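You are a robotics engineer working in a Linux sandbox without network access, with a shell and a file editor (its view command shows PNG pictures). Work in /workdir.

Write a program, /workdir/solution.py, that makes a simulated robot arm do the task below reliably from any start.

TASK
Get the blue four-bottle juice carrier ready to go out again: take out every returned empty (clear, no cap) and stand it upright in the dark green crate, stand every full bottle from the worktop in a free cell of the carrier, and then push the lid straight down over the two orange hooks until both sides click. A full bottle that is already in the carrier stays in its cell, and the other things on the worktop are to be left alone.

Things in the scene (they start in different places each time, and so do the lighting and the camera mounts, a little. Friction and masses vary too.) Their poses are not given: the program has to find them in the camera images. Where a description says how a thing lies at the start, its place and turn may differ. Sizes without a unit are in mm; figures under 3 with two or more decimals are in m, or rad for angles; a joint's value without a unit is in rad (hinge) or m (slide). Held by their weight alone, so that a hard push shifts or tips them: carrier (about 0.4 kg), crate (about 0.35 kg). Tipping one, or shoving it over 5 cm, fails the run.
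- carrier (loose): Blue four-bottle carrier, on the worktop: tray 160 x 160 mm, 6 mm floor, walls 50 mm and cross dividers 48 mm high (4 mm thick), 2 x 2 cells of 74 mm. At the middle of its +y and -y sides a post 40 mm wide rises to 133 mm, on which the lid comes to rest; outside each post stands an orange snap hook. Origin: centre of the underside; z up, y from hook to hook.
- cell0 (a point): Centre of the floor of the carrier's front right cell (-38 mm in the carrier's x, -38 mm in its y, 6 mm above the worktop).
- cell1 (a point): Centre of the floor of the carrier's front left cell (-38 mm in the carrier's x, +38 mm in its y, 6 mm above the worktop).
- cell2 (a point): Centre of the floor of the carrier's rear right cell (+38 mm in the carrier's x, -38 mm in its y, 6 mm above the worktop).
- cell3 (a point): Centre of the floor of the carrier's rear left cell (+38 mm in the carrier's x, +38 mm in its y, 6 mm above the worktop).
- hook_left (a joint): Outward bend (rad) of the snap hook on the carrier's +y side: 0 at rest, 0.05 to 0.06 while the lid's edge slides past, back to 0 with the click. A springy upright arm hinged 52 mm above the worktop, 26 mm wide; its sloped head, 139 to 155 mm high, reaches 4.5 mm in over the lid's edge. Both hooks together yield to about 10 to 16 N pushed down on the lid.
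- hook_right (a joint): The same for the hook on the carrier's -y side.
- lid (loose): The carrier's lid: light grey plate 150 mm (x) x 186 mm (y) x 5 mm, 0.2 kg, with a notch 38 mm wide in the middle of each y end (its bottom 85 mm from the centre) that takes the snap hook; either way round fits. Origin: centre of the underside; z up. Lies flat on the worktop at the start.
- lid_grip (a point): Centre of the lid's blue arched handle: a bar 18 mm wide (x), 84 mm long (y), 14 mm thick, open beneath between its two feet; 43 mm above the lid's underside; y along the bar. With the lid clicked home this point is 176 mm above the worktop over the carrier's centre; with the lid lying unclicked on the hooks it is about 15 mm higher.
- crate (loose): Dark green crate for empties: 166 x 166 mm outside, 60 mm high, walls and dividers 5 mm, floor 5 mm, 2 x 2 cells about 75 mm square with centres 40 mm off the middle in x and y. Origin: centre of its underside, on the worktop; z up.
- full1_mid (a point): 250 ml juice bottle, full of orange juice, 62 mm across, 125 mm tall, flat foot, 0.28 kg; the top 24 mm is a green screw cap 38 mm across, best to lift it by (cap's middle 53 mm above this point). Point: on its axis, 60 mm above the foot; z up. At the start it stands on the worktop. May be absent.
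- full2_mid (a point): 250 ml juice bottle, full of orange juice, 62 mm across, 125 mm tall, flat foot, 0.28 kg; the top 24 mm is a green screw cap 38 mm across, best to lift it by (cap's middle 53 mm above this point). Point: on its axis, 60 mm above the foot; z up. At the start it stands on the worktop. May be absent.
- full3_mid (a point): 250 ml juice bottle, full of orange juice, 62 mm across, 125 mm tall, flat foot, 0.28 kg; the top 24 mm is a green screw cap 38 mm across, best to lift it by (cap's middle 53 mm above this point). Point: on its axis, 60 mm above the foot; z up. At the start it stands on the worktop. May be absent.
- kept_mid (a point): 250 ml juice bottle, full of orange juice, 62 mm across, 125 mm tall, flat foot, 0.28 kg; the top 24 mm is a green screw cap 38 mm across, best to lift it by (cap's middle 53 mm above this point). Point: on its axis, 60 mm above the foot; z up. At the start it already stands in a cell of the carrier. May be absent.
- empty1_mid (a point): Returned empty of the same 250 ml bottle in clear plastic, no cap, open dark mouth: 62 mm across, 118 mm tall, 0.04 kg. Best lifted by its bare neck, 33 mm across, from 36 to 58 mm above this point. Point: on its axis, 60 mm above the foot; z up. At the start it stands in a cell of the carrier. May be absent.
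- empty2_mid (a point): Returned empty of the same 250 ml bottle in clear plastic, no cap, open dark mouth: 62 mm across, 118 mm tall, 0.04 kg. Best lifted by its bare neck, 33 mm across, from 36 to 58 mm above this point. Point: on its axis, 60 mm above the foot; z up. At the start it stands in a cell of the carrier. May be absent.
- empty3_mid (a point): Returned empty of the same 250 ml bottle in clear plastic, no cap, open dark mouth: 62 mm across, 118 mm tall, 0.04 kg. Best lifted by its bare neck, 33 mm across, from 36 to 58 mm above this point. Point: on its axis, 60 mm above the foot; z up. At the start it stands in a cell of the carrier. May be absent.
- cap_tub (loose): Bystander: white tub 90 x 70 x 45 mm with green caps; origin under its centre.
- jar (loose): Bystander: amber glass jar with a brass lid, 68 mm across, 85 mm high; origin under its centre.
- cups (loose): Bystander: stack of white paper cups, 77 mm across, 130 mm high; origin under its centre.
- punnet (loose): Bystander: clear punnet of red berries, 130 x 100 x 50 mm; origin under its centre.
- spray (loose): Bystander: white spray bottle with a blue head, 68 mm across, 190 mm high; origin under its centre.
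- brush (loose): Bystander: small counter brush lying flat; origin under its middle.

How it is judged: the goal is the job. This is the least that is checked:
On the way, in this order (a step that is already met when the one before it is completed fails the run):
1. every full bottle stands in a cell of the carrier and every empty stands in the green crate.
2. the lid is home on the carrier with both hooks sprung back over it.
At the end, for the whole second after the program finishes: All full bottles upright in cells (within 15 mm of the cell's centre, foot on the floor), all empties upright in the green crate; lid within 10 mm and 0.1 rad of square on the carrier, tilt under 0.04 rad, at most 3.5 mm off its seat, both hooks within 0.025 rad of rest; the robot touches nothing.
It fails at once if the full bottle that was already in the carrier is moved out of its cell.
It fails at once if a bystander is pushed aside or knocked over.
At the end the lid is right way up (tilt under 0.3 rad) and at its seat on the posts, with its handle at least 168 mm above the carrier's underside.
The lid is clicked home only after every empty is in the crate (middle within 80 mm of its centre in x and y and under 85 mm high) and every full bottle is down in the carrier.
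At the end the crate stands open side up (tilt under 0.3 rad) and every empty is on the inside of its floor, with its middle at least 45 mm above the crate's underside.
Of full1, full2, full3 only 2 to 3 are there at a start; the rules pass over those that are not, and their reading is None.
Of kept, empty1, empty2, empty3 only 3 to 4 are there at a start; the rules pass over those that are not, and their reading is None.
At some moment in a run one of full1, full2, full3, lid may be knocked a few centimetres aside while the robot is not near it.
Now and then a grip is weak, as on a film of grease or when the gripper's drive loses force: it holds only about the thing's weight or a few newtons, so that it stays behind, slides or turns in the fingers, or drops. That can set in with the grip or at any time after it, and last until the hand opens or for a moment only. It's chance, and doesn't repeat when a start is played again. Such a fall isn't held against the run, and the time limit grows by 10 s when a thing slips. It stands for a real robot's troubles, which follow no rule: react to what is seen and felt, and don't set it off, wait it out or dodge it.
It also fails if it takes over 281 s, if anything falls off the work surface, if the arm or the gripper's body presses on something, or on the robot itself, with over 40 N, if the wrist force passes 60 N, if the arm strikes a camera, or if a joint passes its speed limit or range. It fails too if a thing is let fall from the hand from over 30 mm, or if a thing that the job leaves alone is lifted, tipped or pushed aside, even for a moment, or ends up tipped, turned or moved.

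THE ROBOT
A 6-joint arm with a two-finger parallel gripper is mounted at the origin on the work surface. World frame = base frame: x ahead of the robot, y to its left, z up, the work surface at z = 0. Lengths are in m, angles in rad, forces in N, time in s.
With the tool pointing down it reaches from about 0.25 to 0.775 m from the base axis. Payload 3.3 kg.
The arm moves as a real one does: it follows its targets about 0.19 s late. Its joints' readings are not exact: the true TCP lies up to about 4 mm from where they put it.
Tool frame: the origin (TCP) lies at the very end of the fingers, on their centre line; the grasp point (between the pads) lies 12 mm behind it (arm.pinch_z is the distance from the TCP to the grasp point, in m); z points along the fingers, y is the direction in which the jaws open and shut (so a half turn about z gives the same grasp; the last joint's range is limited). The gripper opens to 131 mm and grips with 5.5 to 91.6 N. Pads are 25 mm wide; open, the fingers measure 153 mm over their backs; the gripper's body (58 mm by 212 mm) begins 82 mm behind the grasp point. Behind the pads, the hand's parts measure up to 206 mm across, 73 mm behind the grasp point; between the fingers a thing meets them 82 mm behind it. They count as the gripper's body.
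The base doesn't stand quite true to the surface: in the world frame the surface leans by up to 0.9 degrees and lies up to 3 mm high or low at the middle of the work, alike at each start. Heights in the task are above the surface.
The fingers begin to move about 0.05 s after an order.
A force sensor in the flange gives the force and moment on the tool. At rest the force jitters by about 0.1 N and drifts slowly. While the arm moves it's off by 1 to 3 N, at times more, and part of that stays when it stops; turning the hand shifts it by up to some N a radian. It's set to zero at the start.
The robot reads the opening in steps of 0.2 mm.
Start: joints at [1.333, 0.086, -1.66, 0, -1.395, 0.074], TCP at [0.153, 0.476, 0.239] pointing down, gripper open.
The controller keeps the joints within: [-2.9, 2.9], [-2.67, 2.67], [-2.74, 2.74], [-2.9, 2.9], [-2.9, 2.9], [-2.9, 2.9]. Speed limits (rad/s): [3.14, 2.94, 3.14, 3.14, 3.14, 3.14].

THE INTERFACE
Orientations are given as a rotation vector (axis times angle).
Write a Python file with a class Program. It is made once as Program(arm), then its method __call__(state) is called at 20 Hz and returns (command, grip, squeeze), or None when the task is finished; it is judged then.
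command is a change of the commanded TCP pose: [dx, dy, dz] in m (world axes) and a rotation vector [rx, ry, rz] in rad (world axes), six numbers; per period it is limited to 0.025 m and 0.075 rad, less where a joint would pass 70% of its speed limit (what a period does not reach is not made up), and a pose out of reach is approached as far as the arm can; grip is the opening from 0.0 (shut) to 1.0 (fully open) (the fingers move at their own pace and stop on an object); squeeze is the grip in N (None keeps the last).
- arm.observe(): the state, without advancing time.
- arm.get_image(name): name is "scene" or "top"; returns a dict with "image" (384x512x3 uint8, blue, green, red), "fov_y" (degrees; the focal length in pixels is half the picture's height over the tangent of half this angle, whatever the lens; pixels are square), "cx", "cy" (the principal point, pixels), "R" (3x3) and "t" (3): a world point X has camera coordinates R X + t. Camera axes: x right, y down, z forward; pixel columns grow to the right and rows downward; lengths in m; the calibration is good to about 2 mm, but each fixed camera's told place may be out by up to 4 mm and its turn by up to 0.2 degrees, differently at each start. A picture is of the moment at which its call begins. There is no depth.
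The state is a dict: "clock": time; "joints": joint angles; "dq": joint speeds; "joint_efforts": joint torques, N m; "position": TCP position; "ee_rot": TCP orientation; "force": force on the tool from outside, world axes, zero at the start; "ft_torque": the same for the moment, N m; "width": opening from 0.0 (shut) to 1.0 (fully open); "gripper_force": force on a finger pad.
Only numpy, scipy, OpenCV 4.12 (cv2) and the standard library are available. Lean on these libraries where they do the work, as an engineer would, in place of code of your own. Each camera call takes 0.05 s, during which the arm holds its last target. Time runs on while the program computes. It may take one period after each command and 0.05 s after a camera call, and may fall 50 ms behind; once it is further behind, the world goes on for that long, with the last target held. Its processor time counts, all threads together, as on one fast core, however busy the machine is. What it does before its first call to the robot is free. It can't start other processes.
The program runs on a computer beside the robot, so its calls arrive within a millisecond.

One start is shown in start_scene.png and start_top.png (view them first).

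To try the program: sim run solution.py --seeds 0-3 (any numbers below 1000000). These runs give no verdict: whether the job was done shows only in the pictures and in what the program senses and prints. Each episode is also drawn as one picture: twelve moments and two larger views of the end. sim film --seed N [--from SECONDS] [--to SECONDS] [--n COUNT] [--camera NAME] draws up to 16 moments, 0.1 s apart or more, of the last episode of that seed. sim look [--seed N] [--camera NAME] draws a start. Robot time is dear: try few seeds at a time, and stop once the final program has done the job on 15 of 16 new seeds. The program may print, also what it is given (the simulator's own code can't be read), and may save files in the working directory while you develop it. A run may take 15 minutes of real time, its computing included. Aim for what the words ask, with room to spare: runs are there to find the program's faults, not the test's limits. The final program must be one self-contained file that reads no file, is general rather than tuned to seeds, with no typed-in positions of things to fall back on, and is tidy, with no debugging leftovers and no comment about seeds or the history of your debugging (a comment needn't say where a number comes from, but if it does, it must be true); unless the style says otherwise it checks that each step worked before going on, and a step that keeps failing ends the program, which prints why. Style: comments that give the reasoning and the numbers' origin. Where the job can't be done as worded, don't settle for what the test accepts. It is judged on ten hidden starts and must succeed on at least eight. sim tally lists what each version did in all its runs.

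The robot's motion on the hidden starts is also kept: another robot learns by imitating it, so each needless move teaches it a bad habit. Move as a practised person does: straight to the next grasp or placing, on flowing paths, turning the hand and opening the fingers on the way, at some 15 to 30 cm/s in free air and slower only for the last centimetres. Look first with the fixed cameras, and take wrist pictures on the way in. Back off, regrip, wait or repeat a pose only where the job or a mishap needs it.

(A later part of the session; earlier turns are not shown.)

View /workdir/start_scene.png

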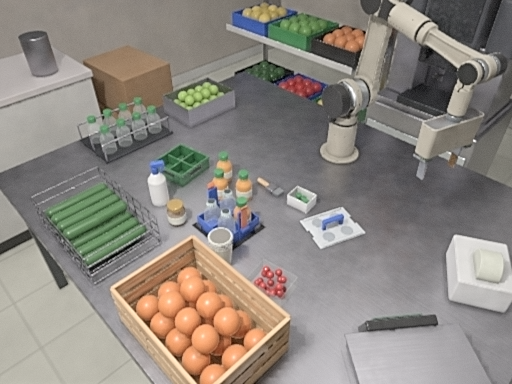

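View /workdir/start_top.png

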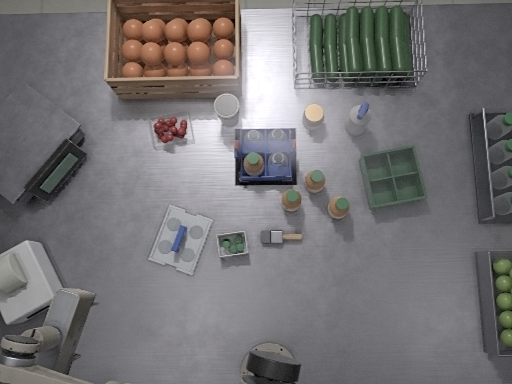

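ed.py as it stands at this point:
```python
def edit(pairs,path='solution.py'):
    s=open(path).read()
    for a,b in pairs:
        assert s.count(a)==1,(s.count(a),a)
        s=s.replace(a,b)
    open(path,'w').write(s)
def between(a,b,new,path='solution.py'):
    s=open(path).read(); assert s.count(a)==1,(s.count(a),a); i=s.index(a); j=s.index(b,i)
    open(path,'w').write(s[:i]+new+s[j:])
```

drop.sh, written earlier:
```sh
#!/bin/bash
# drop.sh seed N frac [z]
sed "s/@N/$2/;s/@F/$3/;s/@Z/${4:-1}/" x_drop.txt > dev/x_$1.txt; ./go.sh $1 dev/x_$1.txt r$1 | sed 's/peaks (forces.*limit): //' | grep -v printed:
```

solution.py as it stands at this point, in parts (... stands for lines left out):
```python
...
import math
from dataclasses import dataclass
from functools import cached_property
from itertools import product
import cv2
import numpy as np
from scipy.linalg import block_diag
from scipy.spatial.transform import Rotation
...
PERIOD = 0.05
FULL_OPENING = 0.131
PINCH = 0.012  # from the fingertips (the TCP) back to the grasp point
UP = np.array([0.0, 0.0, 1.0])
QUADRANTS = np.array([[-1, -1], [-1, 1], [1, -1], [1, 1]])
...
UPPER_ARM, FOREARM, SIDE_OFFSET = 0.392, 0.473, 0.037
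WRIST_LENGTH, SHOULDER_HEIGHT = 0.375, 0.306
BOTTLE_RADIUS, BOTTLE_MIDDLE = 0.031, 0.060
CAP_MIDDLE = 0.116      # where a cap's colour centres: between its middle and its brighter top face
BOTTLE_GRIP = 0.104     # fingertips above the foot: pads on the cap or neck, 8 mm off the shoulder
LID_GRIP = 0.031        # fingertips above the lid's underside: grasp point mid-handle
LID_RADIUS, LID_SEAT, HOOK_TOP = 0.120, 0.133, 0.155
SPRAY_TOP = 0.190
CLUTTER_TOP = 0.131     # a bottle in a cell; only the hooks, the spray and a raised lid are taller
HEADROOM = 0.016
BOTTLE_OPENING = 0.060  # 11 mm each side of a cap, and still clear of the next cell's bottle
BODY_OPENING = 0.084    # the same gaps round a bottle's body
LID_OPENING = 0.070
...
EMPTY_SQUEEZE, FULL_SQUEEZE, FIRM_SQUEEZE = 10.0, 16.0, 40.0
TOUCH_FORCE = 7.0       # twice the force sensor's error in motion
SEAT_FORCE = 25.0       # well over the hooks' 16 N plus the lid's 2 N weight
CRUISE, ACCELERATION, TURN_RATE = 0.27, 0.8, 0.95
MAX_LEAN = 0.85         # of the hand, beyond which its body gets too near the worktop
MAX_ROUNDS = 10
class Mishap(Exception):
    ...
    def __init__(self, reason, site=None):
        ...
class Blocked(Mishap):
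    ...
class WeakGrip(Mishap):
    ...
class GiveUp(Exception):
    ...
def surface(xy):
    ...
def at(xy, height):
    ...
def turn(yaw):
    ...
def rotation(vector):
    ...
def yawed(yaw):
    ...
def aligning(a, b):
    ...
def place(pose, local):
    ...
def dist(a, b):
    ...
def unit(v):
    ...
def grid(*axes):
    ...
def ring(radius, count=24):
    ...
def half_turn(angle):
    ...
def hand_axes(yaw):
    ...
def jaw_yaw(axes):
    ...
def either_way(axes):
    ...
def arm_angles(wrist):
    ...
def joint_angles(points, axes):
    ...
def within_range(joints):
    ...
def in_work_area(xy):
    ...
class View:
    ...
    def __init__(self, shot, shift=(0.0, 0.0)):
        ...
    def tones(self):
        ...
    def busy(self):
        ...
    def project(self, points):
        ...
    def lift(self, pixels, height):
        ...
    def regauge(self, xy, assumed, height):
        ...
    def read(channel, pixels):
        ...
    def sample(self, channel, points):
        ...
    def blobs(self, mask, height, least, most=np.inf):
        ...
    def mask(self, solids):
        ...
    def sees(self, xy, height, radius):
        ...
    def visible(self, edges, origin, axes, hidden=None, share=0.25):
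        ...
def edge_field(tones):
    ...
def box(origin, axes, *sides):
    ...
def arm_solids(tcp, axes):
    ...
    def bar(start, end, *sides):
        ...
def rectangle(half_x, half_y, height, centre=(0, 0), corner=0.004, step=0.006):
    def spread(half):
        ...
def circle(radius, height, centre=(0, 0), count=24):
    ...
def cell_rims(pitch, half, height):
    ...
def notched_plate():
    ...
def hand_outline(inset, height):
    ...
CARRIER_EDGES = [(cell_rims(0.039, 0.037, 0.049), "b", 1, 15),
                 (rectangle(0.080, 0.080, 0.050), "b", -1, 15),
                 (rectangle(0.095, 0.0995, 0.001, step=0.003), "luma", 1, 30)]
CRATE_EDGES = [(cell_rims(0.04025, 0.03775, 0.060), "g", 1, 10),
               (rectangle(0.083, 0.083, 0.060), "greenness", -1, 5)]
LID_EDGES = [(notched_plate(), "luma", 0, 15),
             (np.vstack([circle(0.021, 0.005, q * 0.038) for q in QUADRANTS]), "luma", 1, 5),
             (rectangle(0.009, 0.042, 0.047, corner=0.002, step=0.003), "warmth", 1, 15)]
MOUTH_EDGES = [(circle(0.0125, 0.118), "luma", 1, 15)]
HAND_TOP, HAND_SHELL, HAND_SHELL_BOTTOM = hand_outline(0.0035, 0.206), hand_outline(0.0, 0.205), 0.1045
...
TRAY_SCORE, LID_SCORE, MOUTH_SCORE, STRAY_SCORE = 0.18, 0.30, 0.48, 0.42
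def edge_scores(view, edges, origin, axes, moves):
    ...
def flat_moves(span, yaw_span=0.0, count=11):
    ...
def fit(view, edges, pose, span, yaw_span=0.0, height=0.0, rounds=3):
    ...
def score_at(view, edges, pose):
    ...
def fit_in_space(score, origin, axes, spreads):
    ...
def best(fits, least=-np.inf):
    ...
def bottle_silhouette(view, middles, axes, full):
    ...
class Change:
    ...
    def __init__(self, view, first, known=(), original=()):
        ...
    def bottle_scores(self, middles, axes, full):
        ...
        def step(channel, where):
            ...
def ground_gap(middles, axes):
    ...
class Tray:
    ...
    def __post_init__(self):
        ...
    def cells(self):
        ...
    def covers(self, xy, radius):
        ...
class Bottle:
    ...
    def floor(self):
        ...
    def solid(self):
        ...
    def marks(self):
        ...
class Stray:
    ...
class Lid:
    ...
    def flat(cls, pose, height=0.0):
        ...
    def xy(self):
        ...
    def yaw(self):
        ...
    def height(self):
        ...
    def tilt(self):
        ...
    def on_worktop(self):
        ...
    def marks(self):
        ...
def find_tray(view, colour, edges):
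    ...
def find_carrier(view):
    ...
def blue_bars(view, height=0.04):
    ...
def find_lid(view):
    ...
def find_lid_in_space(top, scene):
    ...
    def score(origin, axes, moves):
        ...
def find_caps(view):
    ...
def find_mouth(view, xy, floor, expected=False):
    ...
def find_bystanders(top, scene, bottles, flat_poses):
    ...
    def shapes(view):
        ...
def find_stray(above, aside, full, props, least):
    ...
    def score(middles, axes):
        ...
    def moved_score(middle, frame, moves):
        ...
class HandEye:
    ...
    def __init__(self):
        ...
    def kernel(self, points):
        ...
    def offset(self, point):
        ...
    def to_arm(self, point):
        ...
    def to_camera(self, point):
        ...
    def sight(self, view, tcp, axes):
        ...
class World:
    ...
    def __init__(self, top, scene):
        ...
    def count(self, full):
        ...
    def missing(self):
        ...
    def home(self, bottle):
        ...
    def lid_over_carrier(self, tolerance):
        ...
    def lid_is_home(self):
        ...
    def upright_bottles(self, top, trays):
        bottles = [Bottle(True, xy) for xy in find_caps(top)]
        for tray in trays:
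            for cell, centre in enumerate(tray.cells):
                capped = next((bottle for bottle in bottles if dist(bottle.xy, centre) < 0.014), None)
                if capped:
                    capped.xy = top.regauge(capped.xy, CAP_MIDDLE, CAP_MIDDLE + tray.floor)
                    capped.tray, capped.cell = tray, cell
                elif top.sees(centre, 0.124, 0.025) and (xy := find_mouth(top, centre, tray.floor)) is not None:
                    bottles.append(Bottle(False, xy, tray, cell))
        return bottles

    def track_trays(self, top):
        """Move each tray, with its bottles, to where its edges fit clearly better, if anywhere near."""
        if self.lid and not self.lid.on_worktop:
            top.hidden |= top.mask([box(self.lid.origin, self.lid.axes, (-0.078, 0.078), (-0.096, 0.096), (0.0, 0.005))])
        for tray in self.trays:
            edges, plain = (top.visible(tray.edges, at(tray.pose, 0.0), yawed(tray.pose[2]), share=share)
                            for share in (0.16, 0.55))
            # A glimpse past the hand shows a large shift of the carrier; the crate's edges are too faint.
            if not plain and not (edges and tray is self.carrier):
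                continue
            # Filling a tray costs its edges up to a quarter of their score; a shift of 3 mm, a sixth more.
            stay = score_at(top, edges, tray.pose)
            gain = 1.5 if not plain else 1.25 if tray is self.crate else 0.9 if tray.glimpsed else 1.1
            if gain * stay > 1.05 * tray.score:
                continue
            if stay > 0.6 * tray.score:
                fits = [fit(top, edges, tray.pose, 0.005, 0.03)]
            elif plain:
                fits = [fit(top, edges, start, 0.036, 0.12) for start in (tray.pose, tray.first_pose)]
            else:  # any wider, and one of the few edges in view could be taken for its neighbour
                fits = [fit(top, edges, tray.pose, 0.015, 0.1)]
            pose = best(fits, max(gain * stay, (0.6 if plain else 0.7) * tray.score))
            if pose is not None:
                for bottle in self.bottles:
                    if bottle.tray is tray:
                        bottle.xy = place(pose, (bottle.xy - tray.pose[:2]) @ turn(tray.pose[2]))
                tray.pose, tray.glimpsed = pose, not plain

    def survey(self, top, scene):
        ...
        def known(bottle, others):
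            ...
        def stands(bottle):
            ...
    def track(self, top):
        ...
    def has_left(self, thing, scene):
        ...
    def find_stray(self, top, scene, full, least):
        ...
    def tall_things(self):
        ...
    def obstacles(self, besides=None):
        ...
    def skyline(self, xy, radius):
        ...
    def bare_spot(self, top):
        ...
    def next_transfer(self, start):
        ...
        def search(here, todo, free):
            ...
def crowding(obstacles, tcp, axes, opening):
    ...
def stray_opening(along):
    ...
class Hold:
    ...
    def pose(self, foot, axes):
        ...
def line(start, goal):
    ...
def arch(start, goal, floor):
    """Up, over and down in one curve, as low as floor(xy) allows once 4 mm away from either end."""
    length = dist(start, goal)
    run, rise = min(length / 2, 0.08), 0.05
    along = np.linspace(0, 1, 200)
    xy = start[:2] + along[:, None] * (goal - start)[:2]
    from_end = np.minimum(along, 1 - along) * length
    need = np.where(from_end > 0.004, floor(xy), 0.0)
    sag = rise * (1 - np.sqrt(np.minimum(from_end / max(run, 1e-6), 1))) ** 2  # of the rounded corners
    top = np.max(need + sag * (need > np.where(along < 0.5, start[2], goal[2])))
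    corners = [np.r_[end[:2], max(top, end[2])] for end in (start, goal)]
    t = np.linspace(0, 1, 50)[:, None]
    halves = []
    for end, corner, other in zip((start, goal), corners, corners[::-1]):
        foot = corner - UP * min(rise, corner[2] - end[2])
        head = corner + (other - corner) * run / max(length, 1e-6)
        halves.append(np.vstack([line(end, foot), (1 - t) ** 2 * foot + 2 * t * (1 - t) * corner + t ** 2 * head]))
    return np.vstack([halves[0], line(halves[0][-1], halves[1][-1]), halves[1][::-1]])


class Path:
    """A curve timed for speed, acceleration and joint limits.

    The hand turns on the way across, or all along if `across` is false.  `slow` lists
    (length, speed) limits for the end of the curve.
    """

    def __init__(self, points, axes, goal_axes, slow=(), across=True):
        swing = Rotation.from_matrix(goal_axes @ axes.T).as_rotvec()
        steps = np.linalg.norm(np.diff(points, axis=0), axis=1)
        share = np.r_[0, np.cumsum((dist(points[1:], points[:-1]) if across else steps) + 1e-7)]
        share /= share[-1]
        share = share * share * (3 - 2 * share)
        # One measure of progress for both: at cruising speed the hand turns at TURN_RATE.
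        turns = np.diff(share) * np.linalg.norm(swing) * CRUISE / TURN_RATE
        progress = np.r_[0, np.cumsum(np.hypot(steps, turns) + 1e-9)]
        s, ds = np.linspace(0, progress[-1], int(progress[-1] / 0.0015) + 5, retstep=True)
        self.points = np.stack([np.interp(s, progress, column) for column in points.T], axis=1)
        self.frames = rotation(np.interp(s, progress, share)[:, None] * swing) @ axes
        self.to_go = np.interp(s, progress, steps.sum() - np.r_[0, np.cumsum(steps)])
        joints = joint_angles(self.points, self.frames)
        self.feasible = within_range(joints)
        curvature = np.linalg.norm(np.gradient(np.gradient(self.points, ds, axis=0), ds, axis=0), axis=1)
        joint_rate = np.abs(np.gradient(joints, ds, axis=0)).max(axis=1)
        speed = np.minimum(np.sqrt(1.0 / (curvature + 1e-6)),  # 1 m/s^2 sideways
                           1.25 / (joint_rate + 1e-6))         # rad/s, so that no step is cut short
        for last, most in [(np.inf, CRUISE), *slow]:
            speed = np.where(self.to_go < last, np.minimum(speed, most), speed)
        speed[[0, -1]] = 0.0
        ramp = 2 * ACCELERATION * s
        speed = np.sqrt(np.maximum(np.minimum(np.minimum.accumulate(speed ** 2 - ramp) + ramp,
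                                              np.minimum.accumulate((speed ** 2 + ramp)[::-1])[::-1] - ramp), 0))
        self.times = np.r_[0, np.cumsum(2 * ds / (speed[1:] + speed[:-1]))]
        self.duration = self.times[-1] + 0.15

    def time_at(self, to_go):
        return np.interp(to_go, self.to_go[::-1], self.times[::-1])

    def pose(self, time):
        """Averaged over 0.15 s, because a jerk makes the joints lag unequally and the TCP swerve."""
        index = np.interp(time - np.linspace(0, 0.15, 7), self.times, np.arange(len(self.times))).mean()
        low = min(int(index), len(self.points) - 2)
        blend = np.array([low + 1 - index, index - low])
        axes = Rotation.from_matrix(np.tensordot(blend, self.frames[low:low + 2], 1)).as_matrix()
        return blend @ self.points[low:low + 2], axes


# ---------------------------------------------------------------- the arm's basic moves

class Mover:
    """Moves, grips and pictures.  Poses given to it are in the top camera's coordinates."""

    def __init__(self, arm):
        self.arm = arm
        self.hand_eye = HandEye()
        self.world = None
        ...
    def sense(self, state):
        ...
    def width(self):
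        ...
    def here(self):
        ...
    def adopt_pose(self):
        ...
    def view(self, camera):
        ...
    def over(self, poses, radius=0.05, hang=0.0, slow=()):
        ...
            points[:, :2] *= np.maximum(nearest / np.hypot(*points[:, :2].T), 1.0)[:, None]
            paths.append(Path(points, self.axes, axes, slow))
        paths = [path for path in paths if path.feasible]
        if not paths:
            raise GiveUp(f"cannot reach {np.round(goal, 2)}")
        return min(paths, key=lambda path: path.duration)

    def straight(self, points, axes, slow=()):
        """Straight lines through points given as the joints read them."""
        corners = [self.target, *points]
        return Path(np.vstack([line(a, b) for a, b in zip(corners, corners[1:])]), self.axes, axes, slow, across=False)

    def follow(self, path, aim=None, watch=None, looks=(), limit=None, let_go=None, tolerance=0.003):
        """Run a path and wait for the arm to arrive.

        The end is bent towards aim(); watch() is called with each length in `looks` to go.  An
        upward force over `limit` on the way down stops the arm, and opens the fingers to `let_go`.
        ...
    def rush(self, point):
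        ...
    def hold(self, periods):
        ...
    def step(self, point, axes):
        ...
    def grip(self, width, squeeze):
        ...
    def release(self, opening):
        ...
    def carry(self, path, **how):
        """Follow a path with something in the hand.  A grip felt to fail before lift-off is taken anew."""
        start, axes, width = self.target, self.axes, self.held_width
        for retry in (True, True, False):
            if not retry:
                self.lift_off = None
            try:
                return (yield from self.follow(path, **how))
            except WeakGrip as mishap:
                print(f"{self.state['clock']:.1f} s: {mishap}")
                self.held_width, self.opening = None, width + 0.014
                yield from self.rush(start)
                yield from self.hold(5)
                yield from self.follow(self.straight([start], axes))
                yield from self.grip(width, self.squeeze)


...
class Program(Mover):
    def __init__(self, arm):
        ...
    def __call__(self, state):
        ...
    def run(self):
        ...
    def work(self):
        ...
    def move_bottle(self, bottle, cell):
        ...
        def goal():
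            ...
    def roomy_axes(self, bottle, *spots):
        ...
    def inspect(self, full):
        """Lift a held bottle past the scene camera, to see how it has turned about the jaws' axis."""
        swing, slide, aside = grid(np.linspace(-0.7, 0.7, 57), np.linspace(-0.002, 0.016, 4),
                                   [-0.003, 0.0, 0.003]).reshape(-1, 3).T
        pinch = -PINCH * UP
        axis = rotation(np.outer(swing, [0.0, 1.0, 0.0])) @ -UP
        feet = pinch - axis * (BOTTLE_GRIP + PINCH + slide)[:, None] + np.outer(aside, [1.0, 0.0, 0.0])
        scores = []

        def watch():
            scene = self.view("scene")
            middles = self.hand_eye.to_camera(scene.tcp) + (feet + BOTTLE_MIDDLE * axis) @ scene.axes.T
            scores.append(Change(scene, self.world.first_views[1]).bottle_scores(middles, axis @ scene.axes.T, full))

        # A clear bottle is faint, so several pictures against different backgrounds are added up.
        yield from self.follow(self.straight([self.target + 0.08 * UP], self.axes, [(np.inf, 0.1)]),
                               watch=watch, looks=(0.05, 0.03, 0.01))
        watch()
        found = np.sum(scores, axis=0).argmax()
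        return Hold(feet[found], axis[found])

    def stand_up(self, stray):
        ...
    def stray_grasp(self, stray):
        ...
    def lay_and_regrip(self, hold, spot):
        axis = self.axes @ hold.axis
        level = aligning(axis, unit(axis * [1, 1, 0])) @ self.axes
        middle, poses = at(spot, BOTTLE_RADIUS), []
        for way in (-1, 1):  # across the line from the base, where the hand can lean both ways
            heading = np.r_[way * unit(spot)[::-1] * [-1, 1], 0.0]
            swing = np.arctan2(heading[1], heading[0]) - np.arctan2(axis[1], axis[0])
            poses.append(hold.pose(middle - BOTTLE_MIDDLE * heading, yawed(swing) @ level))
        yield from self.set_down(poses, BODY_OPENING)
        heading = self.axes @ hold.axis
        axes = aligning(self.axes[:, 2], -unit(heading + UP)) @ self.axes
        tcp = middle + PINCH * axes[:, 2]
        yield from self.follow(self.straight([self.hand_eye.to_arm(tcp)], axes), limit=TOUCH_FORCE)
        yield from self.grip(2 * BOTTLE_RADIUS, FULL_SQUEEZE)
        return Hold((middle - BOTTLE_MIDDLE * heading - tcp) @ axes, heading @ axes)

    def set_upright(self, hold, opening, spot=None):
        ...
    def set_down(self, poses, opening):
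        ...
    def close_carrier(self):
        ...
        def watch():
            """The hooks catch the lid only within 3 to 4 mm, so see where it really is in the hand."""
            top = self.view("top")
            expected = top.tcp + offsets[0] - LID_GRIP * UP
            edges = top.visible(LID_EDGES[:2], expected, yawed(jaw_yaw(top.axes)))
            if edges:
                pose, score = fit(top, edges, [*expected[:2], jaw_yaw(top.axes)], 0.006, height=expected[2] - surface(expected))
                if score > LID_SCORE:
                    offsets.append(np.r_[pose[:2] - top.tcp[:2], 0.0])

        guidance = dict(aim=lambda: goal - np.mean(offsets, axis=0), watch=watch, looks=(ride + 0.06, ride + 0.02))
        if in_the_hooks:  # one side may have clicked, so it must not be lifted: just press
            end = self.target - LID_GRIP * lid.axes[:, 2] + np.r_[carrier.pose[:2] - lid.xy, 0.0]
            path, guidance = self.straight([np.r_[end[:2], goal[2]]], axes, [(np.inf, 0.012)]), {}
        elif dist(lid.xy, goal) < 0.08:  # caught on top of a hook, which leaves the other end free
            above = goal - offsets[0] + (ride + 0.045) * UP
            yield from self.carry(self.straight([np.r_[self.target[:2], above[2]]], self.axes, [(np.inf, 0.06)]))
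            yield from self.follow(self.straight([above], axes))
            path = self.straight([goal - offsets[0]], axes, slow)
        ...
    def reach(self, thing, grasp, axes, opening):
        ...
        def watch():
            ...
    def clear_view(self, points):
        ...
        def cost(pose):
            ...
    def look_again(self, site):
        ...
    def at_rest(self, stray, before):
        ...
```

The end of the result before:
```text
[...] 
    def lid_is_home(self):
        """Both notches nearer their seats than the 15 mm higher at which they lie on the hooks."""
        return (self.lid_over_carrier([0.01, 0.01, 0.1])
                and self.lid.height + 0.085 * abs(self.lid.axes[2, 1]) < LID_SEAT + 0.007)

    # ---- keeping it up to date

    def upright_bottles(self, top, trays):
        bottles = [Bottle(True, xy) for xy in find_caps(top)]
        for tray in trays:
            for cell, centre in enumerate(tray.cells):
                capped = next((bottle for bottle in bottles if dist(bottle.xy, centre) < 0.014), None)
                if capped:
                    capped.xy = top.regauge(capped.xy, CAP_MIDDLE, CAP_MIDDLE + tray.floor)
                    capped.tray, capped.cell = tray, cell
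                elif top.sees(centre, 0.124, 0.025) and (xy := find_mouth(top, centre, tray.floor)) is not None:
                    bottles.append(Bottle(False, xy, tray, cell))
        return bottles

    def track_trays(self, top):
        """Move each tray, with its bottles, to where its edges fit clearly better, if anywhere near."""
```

```bash
cd /workdir && python - <<'E'
from ed import *
edit([('''            if stay > 0.6 * tray.score:
                fits''','''            if stay > 0.7 * tray.score and not (plain and tray.glimpsed):
                fits'''),
('dist(bottle.xy, centre) < 0.014','dist(bottle.xy, centre) < 0.016'),
('''    def straight(self, points, axes, slow=()):
        """Straight lines through points given as the joints read them."""
        corners = [self.target, *points]
        return Path(np.vstack([line(a, b) for a, b in zip(corners, corners[1:])]), self.axes, axes, slow, across=False)
''','''    def straight(self, goal, axes, slow=()):
        """A straight line to a point given as the joints read it."""
        return Path(line(self.target, goal), self.axes, axes, slow, across=False)
'''),
('self.straight([start], axes)','self.straight(start, axes)'),
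('self.straight([self.target + 0.08 * UP],','self.straight(self.target + 0.08 * UP,'),
('self.straight([self.hand_eye.to_arm(tcp)],','self.straight(self.hand_eye.to_arm(tcp),'),
('self.straight([np.r_[end[:2], goal[2]]],','self.straight(np.r_[end[:2], goal[2]],'),
('self.straight([np.r_[self.target[:2], above[2]]],','self.straight(np.r_[self.target[:2], above[2]],'),
('self.straight([above],','self.straight(above,'),
('self.straight([goal - offsets[0]],','self.straight(goal - offsets[0],'),
('''Poses given to it are in the top camera's coordinates."""''','''Poses are in the top camera's coordinates unless said otherwise."""'''),
])
E
awk 'length>120{print FNR": "$0}' solution.py; sed -n '/    def track_trays/,/^class Mover/p' solution.py
sed -i 's/^    _k\[0\]+=1$/    _k[0]+=s.held_width==.038/;s/if _k\[0\]==_N: s.drop=/if _k[0]==_N and not hasattr(s,"drop"): s.drop=/' x_drop.txt
(./drop.sh 1 3 0.9 > o1 & ./drop.sh 7 1 0.85 > o2 & ./drop.sh 19 2 0.8 >o3 & wait; cat o1 o2 o3)
```

```text
265:         parts = [(outline[self.sample(hidden, origin + outline[:, :3] @ axes.T) == 0], *rest) for outline, *rest in edges]
488:     rims = np.array([-0.060, 0.012, 0.060]) * rise - np.array([0.031, 0.031, 0.018]) * np.sqrt(np.maximum(1 - rise ** 2, 0))
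767:         edges = [(HAND_TOP, "warmth", 1, 4), (shell, "warmth", -1, 4), (HAND_TOP, "luma", 0, 15), (shell, "luma", 0, 15)]
853:             top.hidden |= top.mask([box(self.lid.origin, self.lid.axes, (-0.078, 0.078), (-0.096, 0.096), (0.0, 0.005))])
1233:             if abs(self.width - before) < 0.0005 and (self.state["gripper_force"] > 0.5 * squeeze or self.width < 0.005):
1440:         poses = [hold.pose(at(spot, 0.0), yawed(swing) @ upright) for swing in np.linspace(-np.pi, np.pi, 16, endpoint=False)]
1460:         yield from self.reach(lid, lambda: lid.origin + lid.axes[:, 2] * LID_GRIP, lid.axes @ hand_axes(0.0), LID_OPENING)
1479:                 pose, score = fit(top, edges, [*expected[:2], jaw_yaw(top.axes)], 0.006, height=expected[2] - surface(expected))
1527:         yield from self.follow(path, aim=lambda: self.hand_eye.to_arm(grasp()), watch=watch, looks=looks, limit=TOUCH_FORCE)
1581:         then, now = (Change(view, self.world.first_views[0]).bottle_scores(stray.middle[None], stray.axis, stray.full)[0]
    def track_trays(self, top):
        """Move each tray, with its bottles, to where its edges fit clearly better, if anywhere near."""
        if self.lid and not self.lid.on_worktop:
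            top.hidden |= top.mask([box(self.lid.origin, self.lid.axes, (-0.078, 0.078), (-0.096, 0.096), (0.0, 0.005))])
        for tray in self.trays:
            edges, plain = (top.visible(tray.edges, at(tray.pose, 0.0), yawed(tray.pose[2]), share=share)
                            for share in (0.16, 0.55))
            # A glimpse past the hand shows a large shift of the carrier; the crate's edges are too faint.
            if not plain and not (edges and tray is self.carrier):
                continue
            # Filling a tray costs its edges up to a quarter of their score; a shift of 3 mm, a sixth more.
            stay = score_at(top, edges, tray.pose)
            gain = 1.5 if not plain else 1.25 if tray is self.crate else 0.9 if tray.glimpsed else 1.1
            if gain * stay > 1.05 * tray.score:
                continue
            if stay > 0.7 * tray.score and not (plain and tray.glimpsed):
                fits = [fit(top, edges, tray.pose, 0.005, 0.03)]
            elif plain:
                fits = [fit(top, edges, start, 0.036, 0.12) for start in (tray.pose, tray.first_pose)]
            else:  # any wider, and one of the few edges in view could be taken for its neighbour
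                fits = [fit(top, edges, tray.pose, 0.015, 0.1)]
            pose = best(fits, max(gain * stay, (0.6 if plain else 0.7) * tray.score))
            if pose is not None:
                for bottle in self.bottles:
                    if bottle.tray is tray:
                        bottle.xy = place(pose, (bottle.xy - tray.pose[:2]) @ turn(tray.pose[2]))
                tray.pose, tray.glimpsed = pose, not plain

    def survey(self, top, scene):
        """Find anew all that is in view; what is not is taken to be where it was."""
        self.surveyed_scene = scene
        if self.lid is None or not self.lid.on_worktop:
            self.lid = find_lid_in_space(top, scene)
        elif top.sees(self.lid.xy, 0.04, 0.07):
            pose = find_lid(top)
            self.lid = None if pose is None else Lid.flat(pose)
        self.track_trays(top)

        def known(bottle, others):
            return any(dist(bottle.xy, other.xy) < 0.025 and bottle.full == other.full for other in others)

        def stands(bottle):
            """From above, a fallen bottle's cap can pass for a standing one's; not from the side."""
            if not bottle.tray and any(tray.covers(bottle.xy, BOTTLE_RADIUS - 0.005) for tray in self.trays):
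                return False
            colour, points = bottle.marks
            return np.mean(scene.sample(getattr(scene, colour), points + bottle.floor * UP) > 0.08) > 0.6

        seen = [b for b in self.upright_bottles(top, self.trays) if not b.full or known(b, self.bottles) or stands(b)]
        for bottle in self.bottles:
            if known(bottle, seen):
                continue
            if not top.sees(bottle.xy, CAP_MIDDLE + bottle.floor, 0.035):
                seen.append(bottle)
            elif not bottle.full and (xy := find_mouth(top, bottle.xy, bottle.floor, expected=True)) is not None:
                seen.append(Bottle(False, xy, bottle.tray, bottle.cell))
        self.bottles = seen

    def track(self, top):
        """Follow the full bottles and the lid, any of which may be knocked aside and drag a tray along."""
        self.track_trays(top)
        caps = find_caps(top)
        fulls = [bottle for bottle in self.bottles if bottle.full]
        newcomers = [xy for xy in caps if all(dist(xy, bottle.xy) > 0.016 for bottle in fulls)]
        for bottle in fulls:
            found = [xy for xy in caps if dist(xy, bottle.xy) <= 0.016]
            if not found and top.sees(bottle.xy, CAP_MIDDLE + bottle.floor, 0.04):
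                found = [xy for xy in newcomers if dist(xy, bottle.xy) < 0.11 and not bottle.tray]
                if not found:
                    raise Mishap("a full bottle is not where it should be", bottle.xy)
            if found and not bottle.tray:
                bottle.xy = found[0]
        lid = self.lid
        if lid and lid.on_worktop and top.sees(lid.xy, 0.04, 0.07):
            pose, score = fit(top, LID_EDGES, [*lid.xy, lid.yaw], 0.003, 0.02, rounds=2)
            pose = pose if score > LID_SCORE else find_lid(top)
            if pose is not None:
                lid.origin, lid.axes = at(pose, 0.0), yawed(pose[2])

    def has_left(self, thing, scene):
        """Whether the scene camera, which saw a thing's colour in its place before, no longer does."""
        colour, points = thing.marks
        before, now = (view.sample(getattr(view, colour), points) for view in (self.surveyed_scene, scene))
        telling = (before > 0.12) & (scene.sample(scene.hidden, points) == 0)
        return np.count_nonzero(telling & (now < before / 3)) >= 3

    def find_stray(self, top, scene, full, least):
        known = [bottle.solid for bottle in self.bottles]
        changes = [Change(view, first, known, self.first_solids) for view, first in zip((top, scene), self.first_views)]
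        props = [tray.pose[:2] for tray in self.trays] + ([self.lid.xy] if self.lid else [])
        return find_stray(*changes, full, np.array(props), least)

    # ---- room to move

    def tall_things(self):
        """Columns (x, y, radius, top) round the hooks with their posts, the spray and the lid."""
        posts = place(self.carrier.pose, grid([-0.012, 0.0, 0.012], [-0.084, 0.084]).reshape(-1, 2))
        columns = [(*xy, 0.009, HOOK_TOP) for xy in posts] + [(*xy, 0.045, SPRAY_TOP) for xy in self.sprays]
        if self.lid:
            columns.append((*self.lid.xy, 0.09, self.lid.height + max(0.05, LID_RADIUS * np.sin(self.lid.tilt))))
        return np.array(columns)

    def obstacles(self, besides=None):
        """Columns round all that is known to stand on the worktop."""
        columns = [self.tall_things(), self.bystanders]
        for bottle in self.bottles:
            if bottle is not besides:
                columns += [(*bottle.xy, 0.021, CLUTTER_TOP), (*bottle.xy, BOTTLE_RADIUS, 0.085)]
        walls = grid([-0.08, 0.0, 0.08], np.linspace(-0.08, 0.08, 11)).reshape(-1, 2)
        for tray in self.trays:
            columns += [(*xy, 0.004, tray.rim) for xy in place(tray.pose, np.vstack([walls, walls[:, ::-1]]))]
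        return np.vstack(columns)

    def skyline(self, xy, radius):
        """Height to stay above at each point, for a thing of this radius."""
        columns = self.tall_things()
        near = dist(xy[:, None], columns) < columns[:, 2] + radius + 0.01
        return np.maximum(near * columns[:, 3], CLUTTER_TOP).max(axis=1) + HEADROOM

    def bare_spot(self, top):
        """The plainest patch of worktop on an arc near the base, where a leaning hand has room."""
        spots = np.vstack([ring(radius, 60) for radius in (0.29, 0.33)])
        spots = spots[spots[:, 0] > 0.1]
        patches = at(spots[:, None] + np.vstack([ring(radius) for radius in np.linspace(0.01, 0.1, 10)]), 0.02)

        clutter = top.sample(np.where(top.hidden > 0, self.first_views[0].busy, top.busy), patches).mean(axis=1)
        room = np.minimum(dist(spots[:, None], self.obstacles()).min(axis=1), 0.2)
        return spots[np.argmin(3 * clutter - room + 0.02 * np.abs(spots[:, 1]))]

    def next_transfer(self, start):
        """First (bottle, cell) of the order of work with the shortest way round, ending at the lid."""
        cells = {tray: [tuple(xy) for xy in tray.cells] for tray in self.trays}

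        def search(here, todo, free):
            if not todo:
                return math.dist(here, self.lid.xy), None
            options = [(math.inf, None)]
            for bottle in todo:
                tray, xy = self.home(bottle), tuple(bottle.xy)
                ways = [(math.dist(xy, cells[tray][cell]), cell) for owner, cell in free if owner is tray]
                if ways:
                    way, cell = min(ways)
                    rest, _ = search(cells[tray][cell], [other for other in todo if other is not bottle],
                                     free - {(tray, cell)} | {(bottle.tray, bottle.cell)})
                    options.append((math.dist(here, xy) + way + rest, (bottle, cell)))
            return min(options, key=lambda option: option[0])

        todo = [bottle for bottle in self.bottles if bottle.tray is not self.home(bottle)]
        free = {(tray, cell) for tray in self.trays for cell in range(4)} - {(b.tray, b.cell) for b in self.bottles}
        length, transfer = search(tuple(start[:2]), todo, free)
        if length == math.inf:
            raise GiveUp("there are more bottles than free cells")
        return transfer


def crowding(obstacles, tcp, axes, opening):
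    """By how much the open fingers, the hand and the wrist lack a 12 mm gap to the obstacles."""
    sides = np.outer([-1, 1], [opening / 2, opening / 2 + 0.011]).ravel()
    points = np.vstack([box(tcp, axes, (-0.0125, 0.0125), sides, (0.0, -0.03, -0.06)),
                        box(tcp, axes, (-0.03, 0.03), np.linspace(-0.106, 0.106, 9), (-0.085, -0.14, -0.2)),
                        box(tcp, axes, (-0.04, 0.04), (-0.04, 0.04), (-0.27, -WRIST_LENGTH))])
    near = obstacles[(obstacles[:, 3] > points[:, 2].min() - 0.012)
                     & (dist(obstacles, tcp) < dist(points, tcp).max() + obstacles[:, 2] + 0.012)]
    gaps = np.maximum(dist(points[:, None], near) - near[:, 2], points[:, 2:] - near[:, 3])
    return 0.012 - gaps.min(initial=0.012)


def stray_opening(along):
    """Opening for a grip this far above a bottle's foot: round its body, or snug round its top."""
    return BODY_OPENING if along < 0.08 else BOTTLE_OPENING - 0.006


@dataclass
class Hold:
    """Where a held bottle's foot is and where its axis points, in the hand's frame."""
    foot: np.ndarray
    axis: np.ndarray

    def pose(self, foot, axes):
        """The TCP pose, with these axes, that brings the foot to a point."""
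        return foot - axes @ self.foot, axes


# ---------------------------------------------------------------- paths

def line(start, goal):
    return np.linspace(start, goal, int(np.linalg.norm(goal - start) / 0.002) + 2)


def arch(start, goal, floor):
    """Up, over and down in one curve, as low as floor(xy) allows once 4 mm away from either end."""
    length = dist(start, goal)
    run, rise = min(length / 2, 0.08), 0.05
    along = np.linspace(0, 1, 200)
    xy = start[:2] + along[:, None] * (goal - start)[:2]
    from_end = np.minimum(along, 1 - along) * length
    need = np.where(from_end > 0.004, floor(xy), 0.0)
    sag = rise * (1 - np.sqrt(np.minimum(from_end / max(run, 1e-6), 1))) ** 2  # of the rounded corners
    top = np.max(need + sag * (need > np.where(along < 0.5, start[2], goal[2])))
    corners = [np.r_[end[:2], max(top, end[2])] for end in (start, goal)]
    t = np.linspace(0, 1, 50)[:, None]
    halves = []
    for end, corner, other in zip((start, goal), corners, corners[::-1]):
        foot = corner - UP * min(rise, corner[2] - end[2])
        head = corner + (other - corner) * run / max(length, 1e-6)
        halves.append(np.vstack([line(end, foot), (1 - t) ** 2 * foot + 2 * t * (1 - t) * corner + t ** 2 * head]))
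    return np.vstack([halves[0], line(halves[0][-1], halves[1][-1]), halves[1][::-1]])


class Path:
    """A curve timed for speed, acceleration and joint limits.

    The hand turns on the way across, or all along if `across` is false.  `slow` lists
    (length, speed) limits for the end of the curve.
    """

    def __init__(self, points, axes, goal_axes, slow=(), across=True):
        swing = Rotation.from_matrix(goal_axes @ axes.T).as_rotvec()
        steps = np.linalg.norm(np.diff(points, axis=0), axis=1)
        share = np.r_[0, np.cumsum((dist(points[1:], points[:-1]) if across else steps) + 1e-7)]
        share /= share[-1]
        share = share * share * (3 - 2 * share)
        # One measure of progress for both: at cruising speed the hand turns at TURN_RATE.
        turns = np.diff(share) * np.linalg.norm(swing) * CRUISE / TURN_RATE
        progress = np.r_[0, np.cumsum(np.hypot(steps, turns) + 1e-9)]
        s, ds = np.linspace(0, progress[-1], int(progress[-1] / 0.0015) + 5, retstep=True)
        self.points = np.stack([np.interp(s, progress, column) for column in points.T], axis=1)
        self.frames = rotation(np.interp(s, progress, share)[:, None] * swing) @ axes
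        self.to_go = np.interp(s, progress, steps.sum() - np.r_[0, np.cumsum(steps)])
        joints = joint_angles(self.points, self.frames)
        self.feasible = within_range(joints)
        curvature = np.linalg.norm(np.gradient(np.gradient(self.points, ds, axis=0), ds, axis=0), axis=1)
        joint_rate = np.abs(np.gradient(joints, ds, axis=0)).max(axis=1)
        speed = np.minimum(np.sqrt(1.0 / (curvature + 1e-6)),  # 1 m/s^2 sideways
                           1.25 / (joint_rate + 1e-6))         # rad/s, so that no step is cut short
        for last, most in [(np.inf, CRUISE), *slow]:
            speed = np.where(self.to_go < last, np.minimum(speed, most), speed)
        speed[[0, -1]] = 0.0
        ramp = 2 * ACCELERATION * s
        speed = np.sqrt(np.maximum(np.minimum(np.minimum.accumulate(speed ** 2 - ramp) + ramp,
                                              np.minimum.accumulate((speed ** 2 + ramp)[::-1])[::-1] - ramp), 0))
        self.times = np.r_[0, np.cumsum(2 * ds / (speed[1:] + speed[:-1]))]
        self.duration = self.times[-1] + 0.15

    def time_at(self, to_go):
        return np.interp(to_go, self.to_go[::-1], self.times[::-1])

    def pose(self, time):
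        """Averaged over 0.15 s, because a jerk makes the joints lag unequally and the TCP swerve."""
        index = np.interp(time - np.linspace(0, 0.15, 7), self.times, np.arange(len(self.times))).mean()
        low = min(int(index), len(self.points) - 2)
        blend = np.array([low + 1 - index, index - low])
        axes = Rotation.from_matrix(np.tensordot(blend, self.frames[low:low + 2], 1)).as_matrix()
        return blend @ self.points[low:low + 2], axes


# ---------------------------------------------------------------- the arm's basic moves

class Mover:
seed 1: ran (73.98 s, 1.83 s of it while the program computed)
  {'wrist_N': 28.73, 'joint_speed': 0.39}
    28.1 s: the grip has gone weak
    DROP at 38.3 [ 0.665 -0.022  0.289] 0.038
    38.6 s: it slipped out of the fingers
    42.5 stray True [ 0.675 -0.02   0.078] [ 0.2  -0.57  0.8 ]
    done: the bottles are exchanged and the lid is seen to be home
    lid [-0.2 -1.8] h 131.6 tilt 0.017 yaw -0.002 stock {True: 4, False: 3} eye [-0.3  6.8  0. ] 37
seed 1 drawn, picture: /workdir/pics/film_84_1.png
seed 7: ran (51.78 s, 0.43 s of it while the program computed)
  {'wrist_N': 26.51, 'joint_speed': 0.26}
    DROP at 12.0 [0.449 0.027 0.301] 0.038
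    12.3 s: it slipped out of the fingers
    34.1 s: a full bottle is not where it should be
    done: the bottles are exchanged and the lid is seen to be home
    lid [-0.2  0.5] h 132.7 tilt 0.039 yaw 0.006 stock {True: 3, False: 3} eye [ 0. -1.  0.] 30
seed 7 drawn, picture: /workdir/pics/film_85_7.png
seed 19: ran (44.66 s, 0.36 s of it while the program computed)
  {'wrist_N': 26.4, 'joint_speed': 0.32}
    DROP at 24.6 [0.613 0.008 0.275] 0.038
    24.9 s: it slipped out of the fingers
    done: the bottles are exchanged and the lid is seen to be home
    lid [1.6 1.9] h 131.9 tilt 0.022 yaw 0.010 stock {True: 4, False: 2} eye [2.  5.4 0. ] 36
seed 19 drawn, picture: /workdir/pics/film_86_19.png
```

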